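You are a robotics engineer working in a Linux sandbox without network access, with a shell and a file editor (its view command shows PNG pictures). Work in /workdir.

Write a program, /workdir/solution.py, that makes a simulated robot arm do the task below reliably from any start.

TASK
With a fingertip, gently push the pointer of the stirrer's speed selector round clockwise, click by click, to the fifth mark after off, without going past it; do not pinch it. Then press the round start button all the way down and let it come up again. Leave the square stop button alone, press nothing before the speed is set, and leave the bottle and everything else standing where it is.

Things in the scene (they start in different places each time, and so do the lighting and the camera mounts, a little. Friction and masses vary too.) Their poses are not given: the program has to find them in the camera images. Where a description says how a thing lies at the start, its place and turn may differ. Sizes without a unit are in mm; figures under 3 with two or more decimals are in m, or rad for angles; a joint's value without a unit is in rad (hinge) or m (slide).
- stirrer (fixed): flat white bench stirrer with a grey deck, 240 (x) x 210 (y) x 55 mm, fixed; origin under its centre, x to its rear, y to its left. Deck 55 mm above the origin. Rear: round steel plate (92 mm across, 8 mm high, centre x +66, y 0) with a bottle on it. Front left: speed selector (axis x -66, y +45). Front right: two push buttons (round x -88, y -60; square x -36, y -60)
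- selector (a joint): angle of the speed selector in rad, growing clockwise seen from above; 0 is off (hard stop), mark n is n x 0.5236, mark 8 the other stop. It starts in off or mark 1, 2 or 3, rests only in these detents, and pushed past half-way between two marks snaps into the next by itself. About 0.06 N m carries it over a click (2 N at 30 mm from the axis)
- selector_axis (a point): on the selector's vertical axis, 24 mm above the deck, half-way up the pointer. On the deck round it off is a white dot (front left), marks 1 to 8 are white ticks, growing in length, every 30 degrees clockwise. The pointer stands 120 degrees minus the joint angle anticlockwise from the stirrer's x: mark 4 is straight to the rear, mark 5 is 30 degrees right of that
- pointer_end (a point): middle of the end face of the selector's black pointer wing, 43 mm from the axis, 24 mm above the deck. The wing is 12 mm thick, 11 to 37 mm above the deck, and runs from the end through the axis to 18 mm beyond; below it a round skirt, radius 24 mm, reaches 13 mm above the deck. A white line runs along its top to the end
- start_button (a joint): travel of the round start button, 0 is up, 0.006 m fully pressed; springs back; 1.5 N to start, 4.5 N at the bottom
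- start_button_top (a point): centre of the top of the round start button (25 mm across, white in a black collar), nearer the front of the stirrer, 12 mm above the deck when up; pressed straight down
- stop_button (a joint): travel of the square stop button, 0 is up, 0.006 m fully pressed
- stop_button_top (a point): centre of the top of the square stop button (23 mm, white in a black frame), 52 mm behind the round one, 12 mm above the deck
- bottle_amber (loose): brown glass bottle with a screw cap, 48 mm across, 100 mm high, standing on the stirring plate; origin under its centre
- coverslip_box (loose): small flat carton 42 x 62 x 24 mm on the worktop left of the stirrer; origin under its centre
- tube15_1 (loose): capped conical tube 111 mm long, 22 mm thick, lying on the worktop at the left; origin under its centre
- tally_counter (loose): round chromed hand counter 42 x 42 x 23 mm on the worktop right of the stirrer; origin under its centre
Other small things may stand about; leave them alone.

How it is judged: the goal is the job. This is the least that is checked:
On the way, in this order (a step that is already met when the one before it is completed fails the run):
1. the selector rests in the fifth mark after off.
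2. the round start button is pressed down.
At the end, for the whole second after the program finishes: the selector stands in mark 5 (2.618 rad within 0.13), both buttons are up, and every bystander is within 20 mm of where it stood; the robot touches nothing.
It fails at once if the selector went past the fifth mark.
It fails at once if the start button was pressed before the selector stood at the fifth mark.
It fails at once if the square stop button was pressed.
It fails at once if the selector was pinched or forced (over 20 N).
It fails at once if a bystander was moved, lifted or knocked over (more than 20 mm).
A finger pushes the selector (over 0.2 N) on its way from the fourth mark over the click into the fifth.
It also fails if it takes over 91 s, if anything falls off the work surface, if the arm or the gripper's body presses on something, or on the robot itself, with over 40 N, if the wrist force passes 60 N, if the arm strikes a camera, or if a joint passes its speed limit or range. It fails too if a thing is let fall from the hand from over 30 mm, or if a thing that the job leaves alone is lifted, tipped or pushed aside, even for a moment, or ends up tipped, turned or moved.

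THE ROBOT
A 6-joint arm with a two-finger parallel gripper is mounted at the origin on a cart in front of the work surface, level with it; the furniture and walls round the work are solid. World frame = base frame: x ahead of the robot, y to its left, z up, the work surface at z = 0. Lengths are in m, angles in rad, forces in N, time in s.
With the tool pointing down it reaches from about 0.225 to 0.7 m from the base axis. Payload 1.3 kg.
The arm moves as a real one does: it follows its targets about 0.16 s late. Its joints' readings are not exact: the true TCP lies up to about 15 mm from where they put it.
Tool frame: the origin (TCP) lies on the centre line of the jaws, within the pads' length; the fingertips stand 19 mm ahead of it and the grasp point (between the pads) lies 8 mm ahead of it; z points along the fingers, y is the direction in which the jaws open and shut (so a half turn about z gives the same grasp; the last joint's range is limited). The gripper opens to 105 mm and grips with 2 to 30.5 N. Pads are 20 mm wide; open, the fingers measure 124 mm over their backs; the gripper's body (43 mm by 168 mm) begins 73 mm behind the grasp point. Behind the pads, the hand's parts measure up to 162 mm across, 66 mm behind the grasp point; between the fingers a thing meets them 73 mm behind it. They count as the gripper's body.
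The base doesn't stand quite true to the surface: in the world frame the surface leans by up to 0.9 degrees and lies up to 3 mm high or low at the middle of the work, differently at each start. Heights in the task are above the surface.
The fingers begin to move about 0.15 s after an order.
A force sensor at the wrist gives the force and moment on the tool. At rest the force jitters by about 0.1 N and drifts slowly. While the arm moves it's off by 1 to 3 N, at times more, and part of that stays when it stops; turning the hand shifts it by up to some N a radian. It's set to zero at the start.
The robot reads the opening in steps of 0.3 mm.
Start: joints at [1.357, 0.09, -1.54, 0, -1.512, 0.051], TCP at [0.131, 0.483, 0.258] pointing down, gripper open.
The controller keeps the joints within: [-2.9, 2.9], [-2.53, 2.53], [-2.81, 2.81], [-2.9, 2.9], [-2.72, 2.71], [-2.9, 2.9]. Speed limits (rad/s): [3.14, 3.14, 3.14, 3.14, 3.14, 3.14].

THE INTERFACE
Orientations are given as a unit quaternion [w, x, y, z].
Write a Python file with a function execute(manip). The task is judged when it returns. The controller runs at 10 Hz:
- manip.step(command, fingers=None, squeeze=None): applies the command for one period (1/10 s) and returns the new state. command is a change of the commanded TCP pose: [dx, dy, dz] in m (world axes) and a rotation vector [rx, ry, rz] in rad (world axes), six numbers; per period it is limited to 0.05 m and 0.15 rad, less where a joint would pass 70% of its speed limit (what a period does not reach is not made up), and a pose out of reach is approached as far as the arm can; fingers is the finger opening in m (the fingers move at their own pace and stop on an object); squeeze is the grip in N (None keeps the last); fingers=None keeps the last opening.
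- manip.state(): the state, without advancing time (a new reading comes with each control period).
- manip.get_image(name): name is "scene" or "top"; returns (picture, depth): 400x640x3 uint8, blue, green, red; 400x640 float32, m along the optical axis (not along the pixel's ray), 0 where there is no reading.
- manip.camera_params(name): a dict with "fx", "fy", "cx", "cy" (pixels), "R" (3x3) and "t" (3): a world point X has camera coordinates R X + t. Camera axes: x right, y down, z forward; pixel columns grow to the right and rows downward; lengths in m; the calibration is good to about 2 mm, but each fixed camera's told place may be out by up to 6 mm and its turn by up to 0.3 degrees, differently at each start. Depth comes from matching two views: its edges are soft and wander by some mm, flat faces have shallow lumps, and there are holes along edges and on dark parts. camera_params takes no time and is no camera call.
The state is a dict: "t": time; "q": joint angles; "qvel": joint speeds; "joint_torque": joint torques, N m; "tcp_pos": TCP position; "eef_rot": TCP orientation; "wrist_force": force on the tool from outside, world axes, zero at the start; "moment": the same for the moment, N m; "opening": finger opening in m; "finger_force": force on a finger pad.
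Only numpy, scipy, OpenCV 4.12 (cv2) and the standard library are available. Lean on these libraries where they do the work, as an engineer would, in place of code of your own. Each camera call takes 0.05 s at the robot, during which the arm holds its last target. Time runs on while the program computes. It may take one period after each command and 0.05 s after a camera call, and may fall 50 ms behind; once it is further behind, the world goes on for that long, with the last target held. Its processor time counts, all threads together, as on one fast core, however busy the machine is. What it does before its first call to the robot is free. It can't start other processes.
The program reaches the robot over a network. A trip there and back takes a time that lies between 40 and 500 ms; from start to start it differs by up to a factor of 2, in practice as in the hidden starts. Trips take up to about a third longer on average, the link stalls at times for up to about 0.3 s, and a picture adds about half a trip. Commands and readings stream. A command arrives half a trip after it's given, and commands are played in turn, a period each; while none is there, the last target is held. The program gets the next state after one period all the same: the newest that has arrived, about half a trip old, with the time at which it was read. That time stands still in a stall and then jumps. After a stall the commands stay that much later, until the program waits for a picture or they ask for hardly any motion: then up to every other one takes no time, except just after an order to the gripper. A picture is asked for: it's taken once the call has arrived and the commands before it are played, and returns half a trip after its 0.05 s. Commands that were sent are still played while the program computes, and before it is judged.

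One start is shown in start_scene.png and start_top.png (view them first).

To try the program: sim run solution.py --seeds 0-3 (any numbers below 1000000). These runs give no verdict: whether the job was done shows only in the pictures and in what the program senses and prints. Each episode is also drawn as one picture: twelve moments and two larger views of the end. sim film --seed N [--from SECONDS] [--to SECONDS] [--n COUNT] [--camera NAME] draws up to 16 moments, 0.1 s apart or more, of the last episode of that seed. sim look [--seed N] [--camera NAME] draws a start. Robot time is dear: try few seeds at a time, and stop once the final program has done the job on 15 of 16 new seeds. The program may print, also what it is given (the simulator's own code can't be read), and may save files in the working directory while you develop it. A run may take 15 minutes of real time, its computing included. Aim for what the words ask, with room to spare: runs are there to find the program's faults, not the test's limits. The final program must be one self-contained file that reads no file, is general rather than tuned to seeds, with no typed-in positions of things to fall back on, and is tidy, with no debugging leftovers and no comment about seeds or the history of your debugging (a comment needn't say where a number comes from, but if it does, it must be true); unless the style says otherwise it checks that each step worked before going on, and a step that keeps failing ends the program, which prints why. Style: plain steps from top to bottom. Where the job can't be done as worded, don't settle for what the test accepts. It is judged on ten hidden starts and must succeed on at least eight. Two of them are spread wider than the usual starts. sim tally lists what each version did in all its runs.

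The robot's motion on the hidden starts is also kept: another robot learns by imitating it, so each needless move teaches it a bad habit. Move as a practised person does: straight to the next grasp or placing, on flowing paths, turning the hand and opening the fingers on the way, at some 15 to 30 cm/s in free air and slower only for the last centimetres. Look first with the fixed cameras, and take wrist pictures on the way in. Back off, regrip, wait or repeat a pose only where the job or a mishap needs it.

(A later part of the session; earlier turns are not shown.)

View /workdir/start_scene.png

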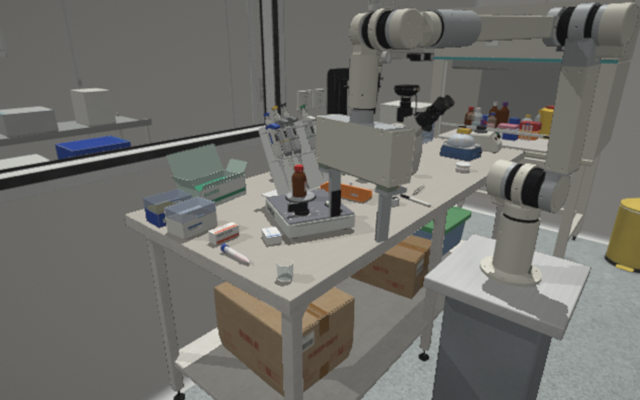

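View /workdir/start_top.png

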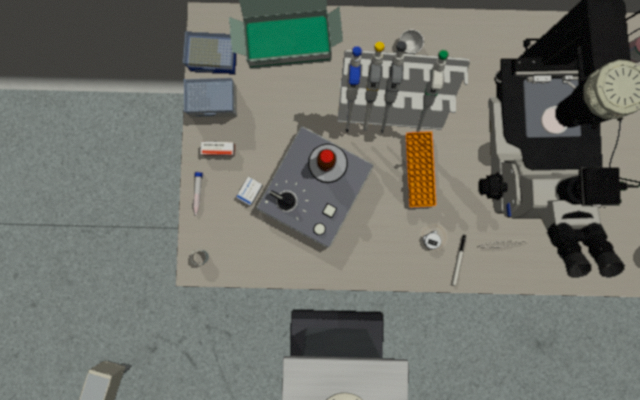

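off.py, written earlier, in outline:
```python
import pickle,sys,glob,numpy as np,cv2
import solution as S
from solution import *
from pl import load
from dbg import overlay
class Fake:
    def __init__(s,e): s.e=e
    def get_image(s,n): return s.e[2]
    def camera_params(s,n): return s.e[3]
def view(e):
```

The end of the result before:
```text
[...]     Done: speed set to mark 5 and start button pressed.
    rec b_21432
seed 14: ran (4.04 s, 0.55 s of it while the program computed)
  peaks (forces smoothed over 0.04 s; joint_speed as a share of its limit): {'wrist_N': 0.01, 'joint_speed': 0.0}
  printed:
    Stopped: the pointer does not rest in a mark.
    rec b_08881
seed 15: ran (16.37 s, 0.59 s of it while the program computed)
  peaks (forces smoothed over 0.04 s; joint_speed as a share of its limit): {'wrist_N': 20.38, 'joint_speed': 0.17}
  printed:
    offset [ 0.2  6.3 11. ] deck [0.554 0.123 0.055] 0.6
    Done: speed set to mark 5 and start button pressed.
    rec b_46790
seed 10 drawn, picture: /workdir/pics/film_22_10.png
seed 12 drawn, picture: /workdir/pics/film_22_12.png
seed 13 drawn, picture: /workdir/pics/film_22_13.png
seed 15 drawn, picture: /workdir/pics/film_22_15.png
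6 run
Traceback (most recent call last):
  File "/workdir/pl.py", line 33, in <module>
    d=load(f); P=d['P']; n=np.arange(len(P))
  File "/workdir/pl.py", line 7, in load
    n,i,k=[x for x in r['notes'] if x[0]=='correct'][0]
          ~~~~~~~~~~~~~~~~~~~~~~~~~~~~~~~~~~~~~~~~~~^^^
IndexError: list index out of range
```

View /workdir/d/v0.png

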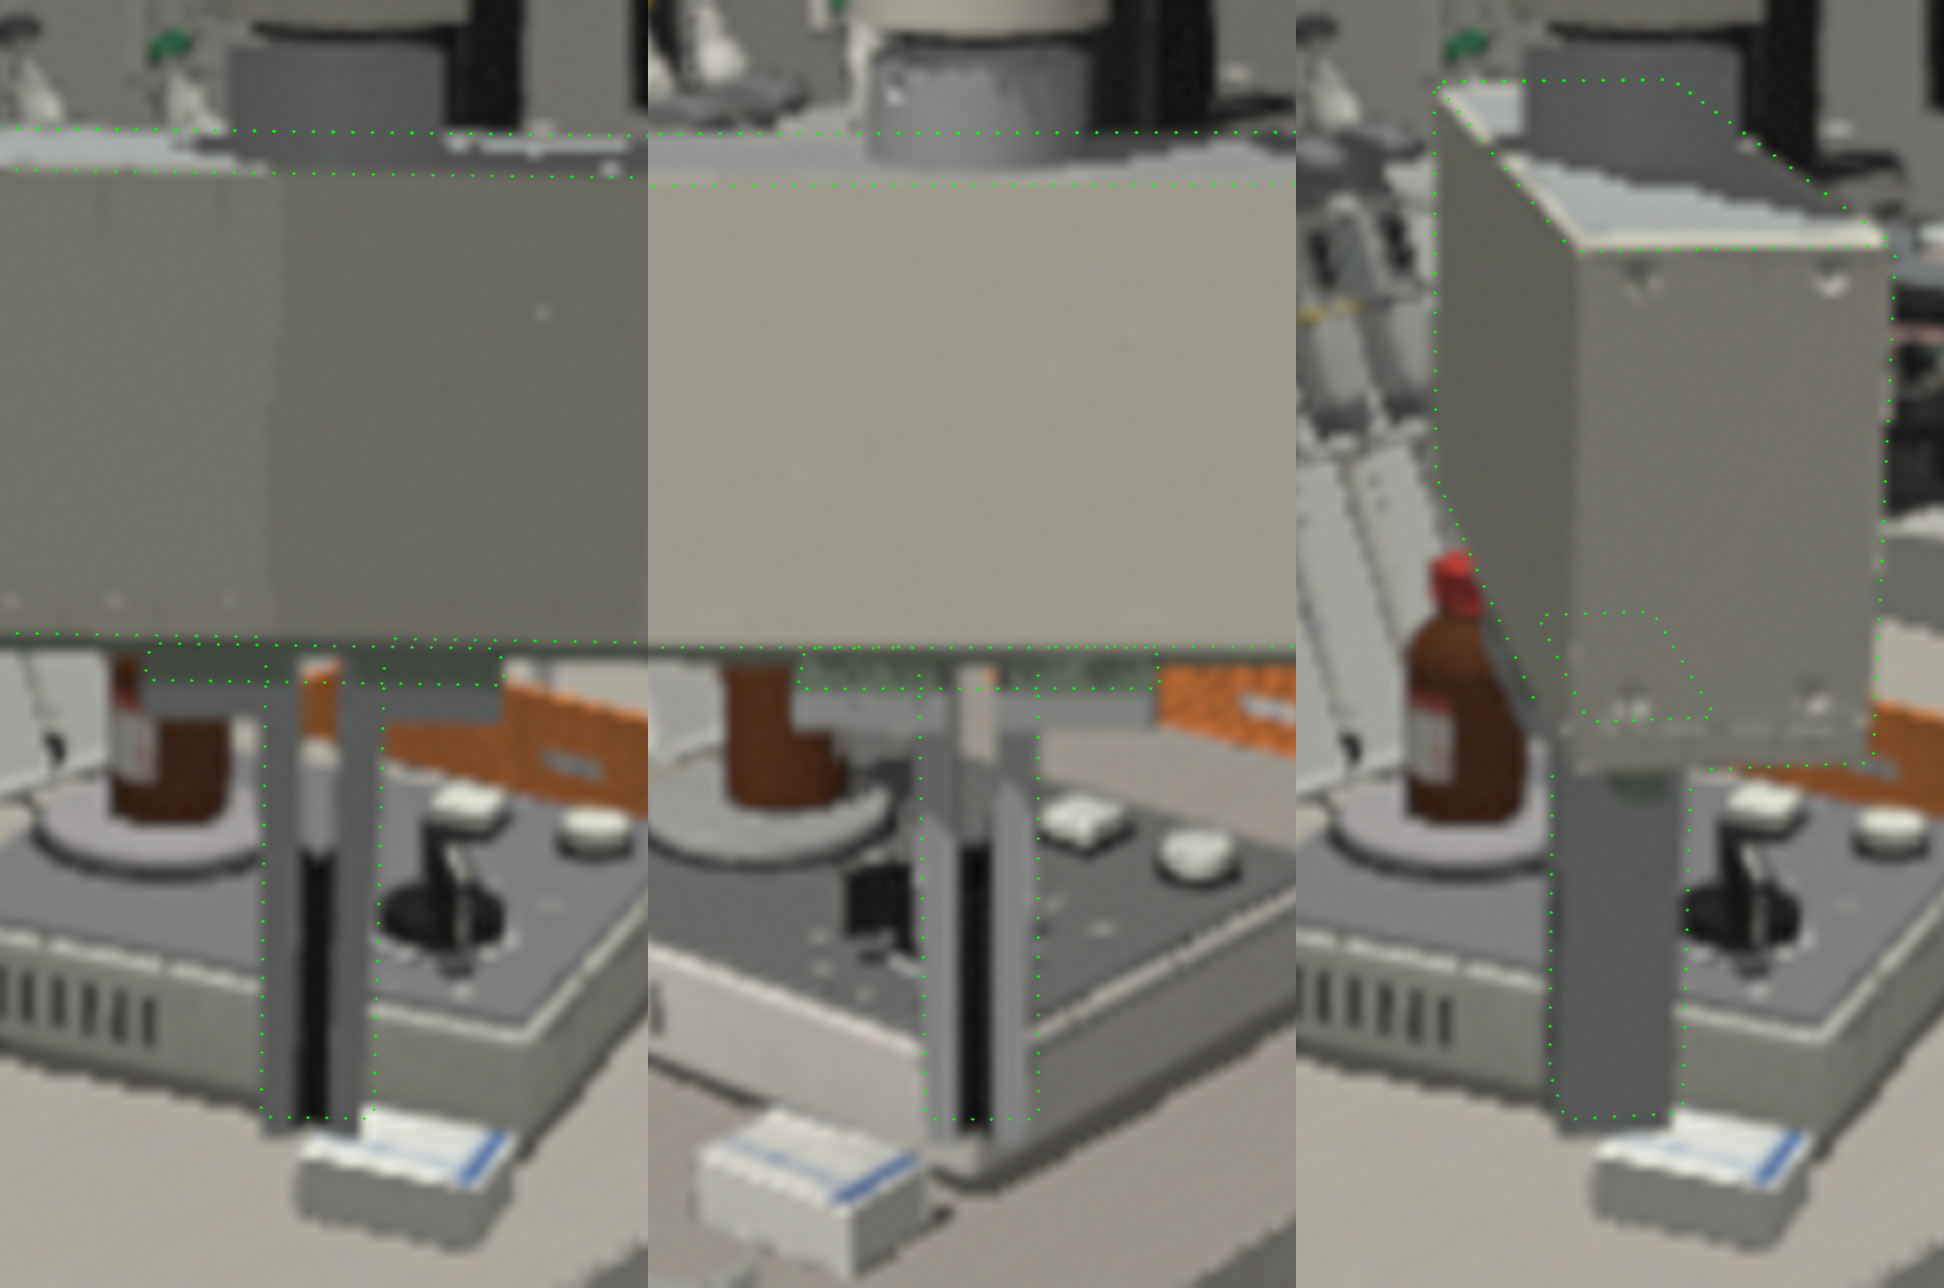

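```bash
cd /workdir; mkdir -p d/x; mv d/b_00063.pkl d/b_08881.pkl d/x/; cat > t6.py <<'E'
from off import *
np.set_printoptions(precision=2)
rows=[]
for f in sorted(glob.glob('d/x/*.pkl')):
    r=pickle.load(open(f,'rb')); vs=[view(e) for e in r['images']]; deck=find_deck(vs[0]); row=[]
    for v in vs[::2]:
        ms=np.arange(-.25,4,.125); sc=np.array([v.scores([([wing(m),SKIRT],DARK)],deck,1)[1,1] for m in ms]); print(ms[sc.argmax()],sc)
        row.append(overlay(v,[([wing(ms[sc.argmax()]),SKIRT],0)],deck,27,9,apply(deck,AXIS)))
    rows.append(np.hstack(row))
cv2.imwrite('d/v1.png',np.vstack(rows))
E
python3 t6.py; python3 pl.py b
```

View /workdir/d/v1.png

View /workdir/d/v0.png

```text
0.625 [0.48 0.51 0.55 0.59 0.57 0.57 0.58 0.62 0.58 0.56 0.57 0.55 0.52 0.47 0.46 0.45 0.44 0.44 0.45 0.46 0.45 0.44 0.44 0.44 0.45 0.44 0.45 0.45 0.45 0.45 0.43 0.45 0.44 0.45]
0.625 [0.48 0.52 0.55 0.59 0.57 0.57 0.59 0.61 0.58 0.56 0.57 0.55 0.52 0.47 0.46 0.44 0.44 0.45 0.45 0.45 0.45 0.44 0.43 0.44 0.45 0.44 0.45 0.45 0.44 0.45 0.43 0.45 0.44 0.46]
0.625 [0.49 0.52 0.55 0.59 0.57 0.58 0.59 0.62 0.58 0.56 0.57 0.55 0.52 0.48 0.47 0.45 0.44 0.45 0.46 0.46 0.45 0.45 0.44 0.44 0.45 0.44 0.45 0.45 0.45 0.45 0.43 0.46 0.45 0.46]
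0.625 [0.48 0.51 0.54 0.59 0.57 0.57 0.58 0.61 0.57 0.55 0.56 0.54 0.52 0.47 0.46 0.44 0.44 0.44 0.45 0.45 0.44 0.44 0.43 0.43 0.44 0.44 0.45 0.44 0.44 0.44 0.43 0.44 0.44 0.45]
2.5 [0.77 0.78 0.79 0.78 0.76 0.76 0.75 0.74 0.74 0.74 0.75 0.76 0.75 0.79 0.81 0.8  0.83 0.87 0.88 0.88 0.9  0.93 0.93 0.88 0.84 0.79 0.78 0.75 0.74 0.73 0.74 0.74 0.75 0.74]
2.375 [0.76 0.77 0.78 0.78 0.76 0.75 0.74 0.73 0.74 0.74 0.75 0.76 0.75 0.79 0.81 0.8  0.83 0.87 0.88 0.88 0.9  0.93 0.93 0.88 0.84 0.78 0.77 0.75 0.73 0.72 0.73 0.73 0.74 0.74]
2.5 [0.76 0.78 0.78 0.78 0.76 0.76 0.74 0.74 0.74 0.74 0.75 0.76 0.75 0.79 0.81 0.8  0.83 0.87 0.88 0.88 0.9  0.93 0.93 0.89 0.84 0.79 0.78 0.75 0.73 0.72 0.73 0.74 0.74 0.74]
2.375 [0.77 0.78 0.78 0.78 0.76 0.76 0.74 0.74 0.74 0.74 0.75 0.76 0.75 0.78 0.81 0.8  0.83 0.87 0.88 0.88 0.9  0.93 0.93 0.89 0.84 0.79 0.78 0.75 0.73 0.72 0.73 0.74 0.75 0.74]
```

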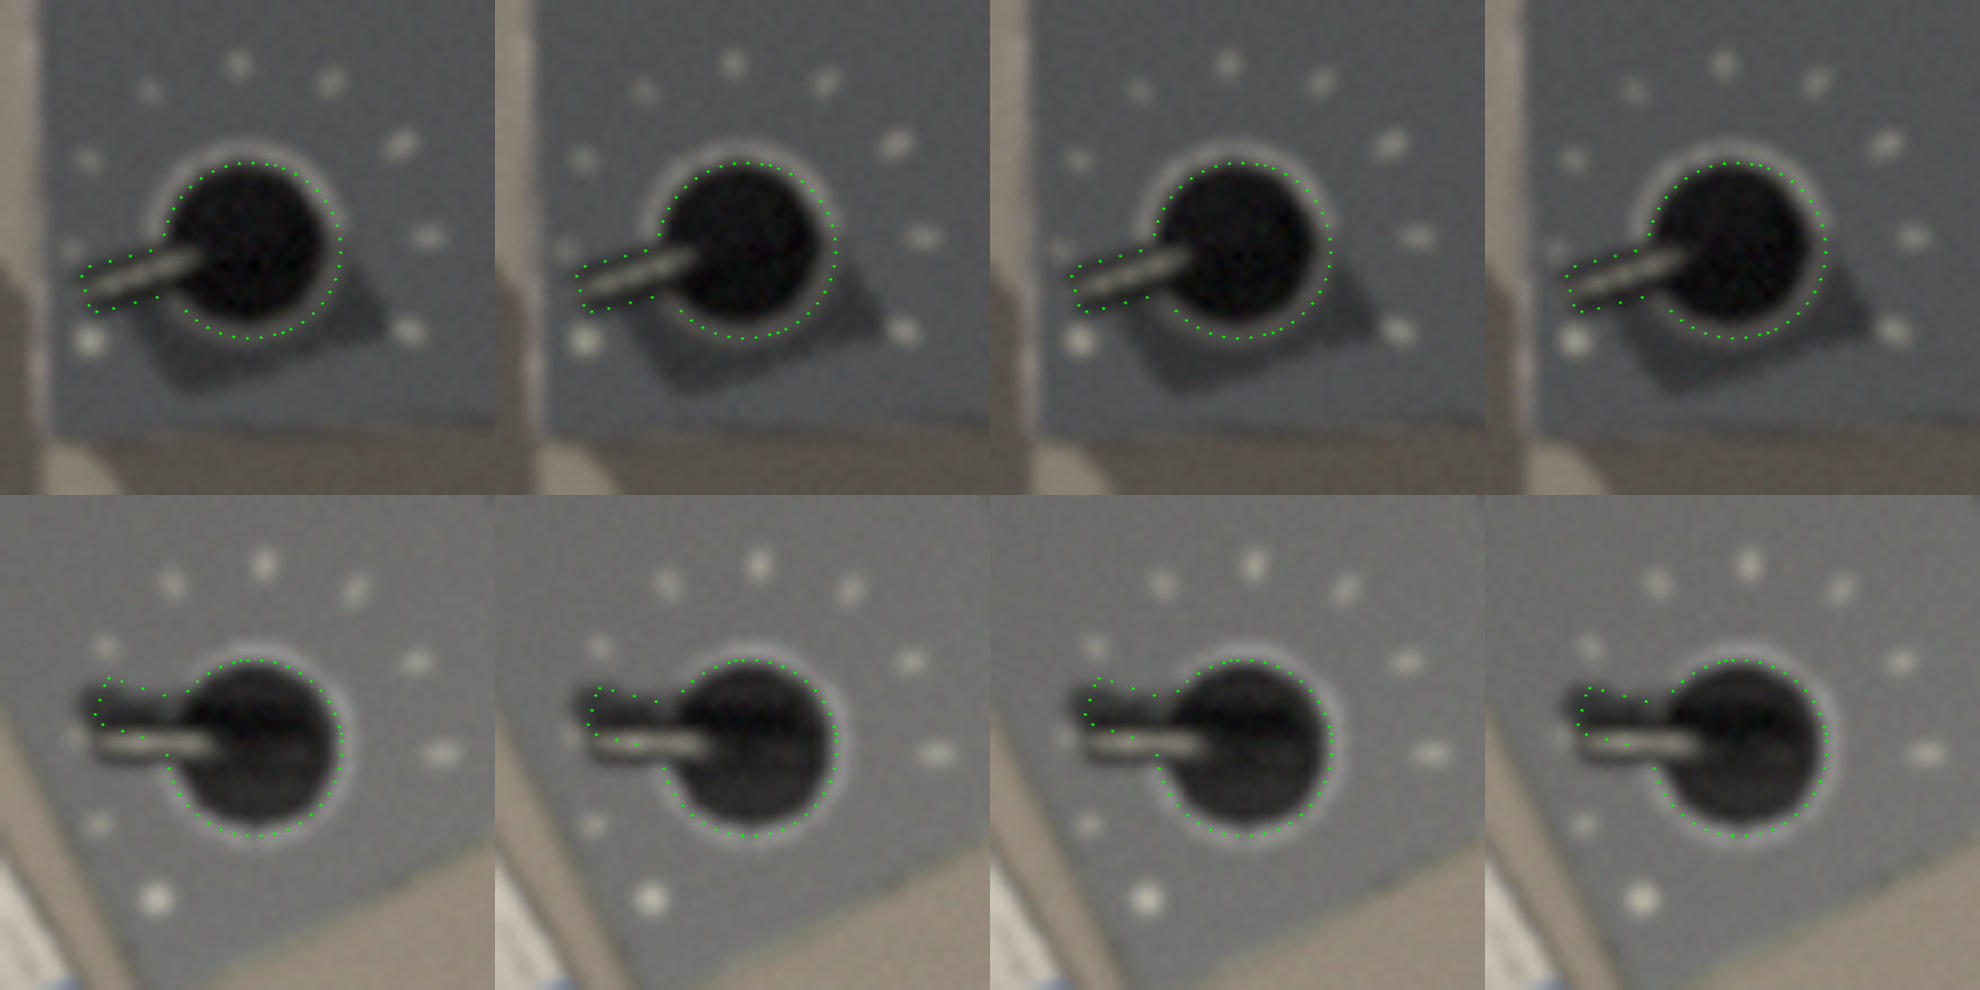

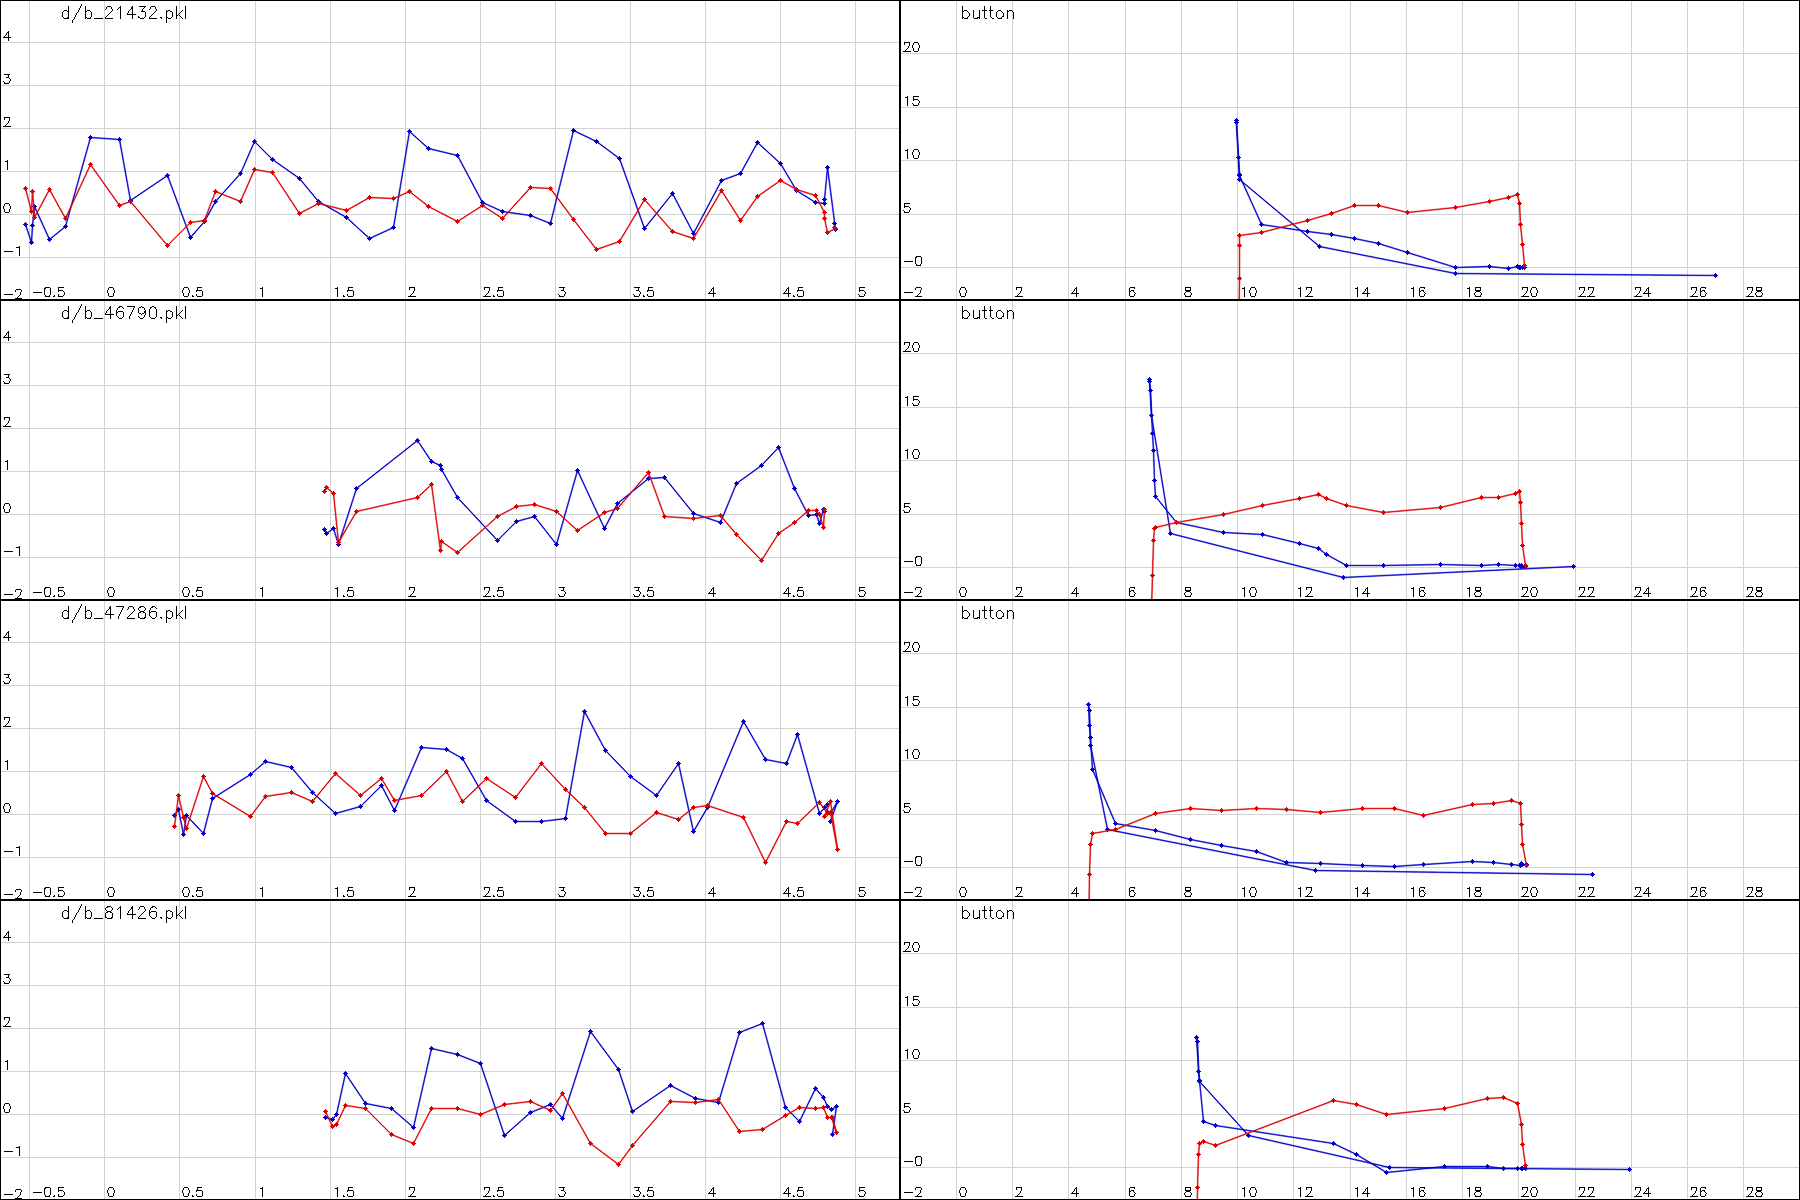

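```bash
cd /workdir; cat > t7.py <<'E'
from off import *
import copy
np.set_printoptions(precision=2)
def line(m,w=.0025): return apply(pose(AXIS,pointer_angle(m)),lattice((.012,.042),(-w,w),(.037,)))
def pts(m,ys,z): return apply(pose(AXIS,pointer_angle(m)),lattice(np.linspace(.016,.040,9),ys,(z,)))
def tone(v,deck,P): return map_coordinates(v.tone.mean(2),v.project(apply(deck,P)).T[::-1],order=1)
tops=[];scenes=[]
for k in range(10):
    g=pickle.load(open(f'd/g{k}.pkl','rb')); tops.append((f'g{k}',view(('top',0,g['top'][0],g['top_p']))))
    if k in (0,1,2,3,5,8,9): scenes.append([f'g{k}',view(('scene',0,g['scene'][0],g['scene_p'])),None])
for f in sorted(glob.glob('d/[a-f]_*.pkl')+glob.glob('d/x/*')):
    r=pickle.load(open(f,'rb')); tops.append((f,view(r['images'][0])))
    for j,e in enumerate([e for e in r['images'] if e[0]=='scene'][:2]): scenes.append([f,view(e),5 if j else None])
D={}
ms=np.arange(0,4.6,.125)
for n,v in tops:
    deck=find_deck(v)
    a=np.array([v.scores([([line(m)],BRIGHT)],deck,1)[1,1] for m in ms])
    b=np.array([v.scores([([wing(m),SKIRT],DARK),([line(m)],BRIGHT)],deck,1)[1,1] for m in ms])
    out=lambda s:(float(ms[s.argmax()]),round(float(s.max()-s[abs(ms-ms[s.argmax()])>.45].max()),2))
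    print(n,out(a),out(b)); D[n]=(deck,round(ms[b.argmax()]*2)/2)
S_=[]
for n,v,t in scenes:
    deck,m=D[n]; align(v,deck); S_.append((n,v,deck,t or m))
pickle.dump(S_,open('d/x_scenes.bin','wb'))
E
python3 t7.py
cat > t8.py <<'E'
from off import *
np.set_printoptions(precision=2)
L=pickle.load(open('d/x_scenes.bin','rb')); ms=np.arange(0,8.1,.5); T=[]
def grey(v,deck,P): return map_coordinates(v.tone.mean(2),v.project(apply(deck,P)).T[::-1],order=1)
for n,v,deck,t in L:
    A=np.array([v.scores([([wing(m),SKIRT],DARK)],deck,1).max() for m in ms])
    black=np.median(grey(v,deck,cylinder(*AXIS[:2],.012,(.013,))))
    ring=np.percentile(grey(v,deck,cylinder(*AXIS[:2],.045,(0,))),75)
    res=[A]
    for cap in (black*1.35,black+.4*(ring-black)):
        w=copy.copy(v); g=np.clip((v.tone-black)/(cap-black),0,1).astype(np.float32)
        w.slopes=slopes(g*.2)
        res.append(np.array([w.scores([([wing(m),SKIRT],DARK)],deck,1).max() for m in ms]))
        M=[]
        for m in ms:
            im=np.zeros((400,640),np.uint8)
            for s in (wing(m),SKIRT): cv2.fillConvexPoly(im,cv2.convexHull((v.project(apply(deck,s))*16).round().astype(np.int32)),1,shift=4)
            M.append(im)
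        M=np.array(M); roi=M.any(0)&~M.all(0)
        res.append(np.array([-np.corrcoef(x[roi],g.mean(2)[roi])[0,1] for x in M]))
    o=lambda s:'%.1f %5.2f'%(ms[s.argmax()],s[int(t*2)]-s[abs(ms-t)>.9].max())
    print(n.ljust(16),'%.1f'%t,int(black),int(ring),' | '.join(map(o,res)))
    T.append(overlay(v,[([wing(t),SKIRT],0)],deck,24,6,apply(deck,AXIS+[0,0,.015])))
while len(T)%6: T.append(T[0]*0)
cv2.imwrite('d/v0.png',np.vstack([np.hstack(T[i:i+6]) for i in range(0,len(T),6)]))
E
python3 t8.py
```

View /workdir/d/v0.png

```text
g0 (1.0, 0.46) (1.0, 0.16)
g1 (3.0, 0.55) (3.0, 0.12)
g2 (3.0, 0.15) (3.0, 0.13)
g3 (0.875, 0.43) (0.875, 0.18)
g4 (2.125, 0.4) (2.125, 0.16)
g5 (0.0, 0.28) (0.0, 0.14)
g6 (2.0, 0.41) (2.0, 0.12)
g7 (2.0, 0.51) (2.0, 0.18)
g8 (3.125, 0.18) (3.125, 0.16)
g9 (0.625, 0.55) (0.625, 0.18)
d/a_13242.pkl (0.0, 0.28) (0.0, 0.14)
d/a_23828.pkl (2.125, 0.4) (2.125, 0.16)
d/a_97008.pkl (0.0, 0.4) (0.0, 0.19)
d/a_99415.pkl (2.0, 0.51) (2.0, 0.18)
d/b_21432.pkl (0.0, 0.59) (0.0, 0.15)
d/b_46790.pkl (2.0, 0.33) (2.0, 0.17)
d/b_47286.pkl (1.0, 0.44) (1.0, 0.19)
d/b_81426.pkl (2.0, 0.51) (2.0, 0.18)
d/x/b_00063.pkl (0.625, 0.55) (0.625, 0.18)
d/x/b_08881.pkl (2.0, 0.57) (2.0, 0.09)
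g0               1.0 53 144 0.5  0.05 | 1.0  0.03 | 0.5 -0.01 | 1.0  0.03 | 0.5  0.01
g1               3.0 83 147 3.0  0.07 | 3.5 -0.05 | 3.5  0.05 | 3.5 -0.06 | 3.5  0.04
g2               3.0 80 156 2.5  0.05 | 2.0 -0.11 | 2.5 -0.01 | 2.0 -0.10 | 2.5 -0.00
g3               1.0 79 168 1.0  0.14 | 6.0 -0.09 | 0.5  0.13 | 6.0 -0.08 | 0.5  0.14
g5               0.0 56 176 0.0  0.03 | 5.0 -0.01 | 0.0  0.04 | 0.0  0.03 | 0.0  0.09
g8               3.0 83 164 3.0  0.05 | 1.5 -0.09 | 3.5  0.03 | 1.5 -0.07 | 3.5  0.03
g9               0.5 48 109 0.5  0.01 | 0.5  0.08 | 0.0  0.00 | 0.5  0.11 | 0.0  0.00
d/a_13242.pkl    0.0 55 159 0.0  0.04 | 5.0 -0.00 | 0.0  0.08 | 0.0  0.01 | 0.0  0.13
d/a_13242.pkl    5.0 60 176 5.0  0.14 | 5.0  0.01 | 5.0  0.14 | 5.0  0.02 | 5.0  0.28
d/a_23828.pkl    2.0 77 141 1.5  0.08 | 1.5 -0.06 | 1.5  0.01 | 1.5 -0.05 | 1.5  0.01
d/a_23828.pkl    5.0 80 151 5.0  0.05 | 0.5 -0.02 | 5.0  0.21 | 0.5 -0.02 | 5.0  0.21
d/a_97008.pkl    0.0 56 154 0.0  0.12 | 0.0  0.04 | 0.0  0.18 | 0.5  0.02 | 0.0  0.13
d/a_97008.pkl    5.0 57 156 5.0  0.11 | 1.0 -0.01 | 5.5  0.13 | 5.0  0.01 | 5.0  0.14
d/a_99415.pkl    2.0 51 134 1.5 -0.03 | 1.0 -0.07 | 1.0 -0.10 | 1.5 -0.09 | 1.5 -0.03
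d/a_99415.pkl    5.0 56 134 5.0  0.02 | 0.5 -0.07 | 5.0  0.18 | 0.5 -0.08 | 5.0  0.17
d/b_21432.pkl    0.0 58 128 0.0  0.04 | 0.0  0.13 | 5.5 -0.04 | 0.0  0.15 | 5.5 -0.04
d/b_21432.pkl    5.0 57 145 5.0  0.18 | 0.0 -0.13 | 5.0  0.16 | 0.0 -0.10 | 5.0  0.25
d/b_46790.pkl    2.0 54 155 2.0  0.04 | 1.0 -0.13 | 1.0 -0.16 | 1.0 -0.13 | 1.0 -0.11
d/b_46790.pkl    5.0 53 150 5.0  0.09 | 0.5 -0.10 | 5.0  0.21 | 0.5 -0.08 | 5.0  0.27
d/b_47286.pkl    1.0 50 145 0.5 -0.01 | 0.0 -0.09 | 0.5 -0.09 | 0.0 -0.08 | 0.5 -0.05
d/b_47286.pkl    5.0 60 148 5.0  0.14 | 0.0 -0.02 | 5.0  0.14 | 5.0  0.00 | 5.0  0.07
d/b_81426.pkl    2.0 84 145 1.5  0.09 | 1.5 -0.06 | 1.5 -0.04 | 1.5 -0.09 | 1.5 -0.05
d/b_81426.pkl    5.0 83 145 5.0  0.11 | 5.0  0.03 | 5.0  0.31 | 5.0  0.02 | 5.0  0.31
```

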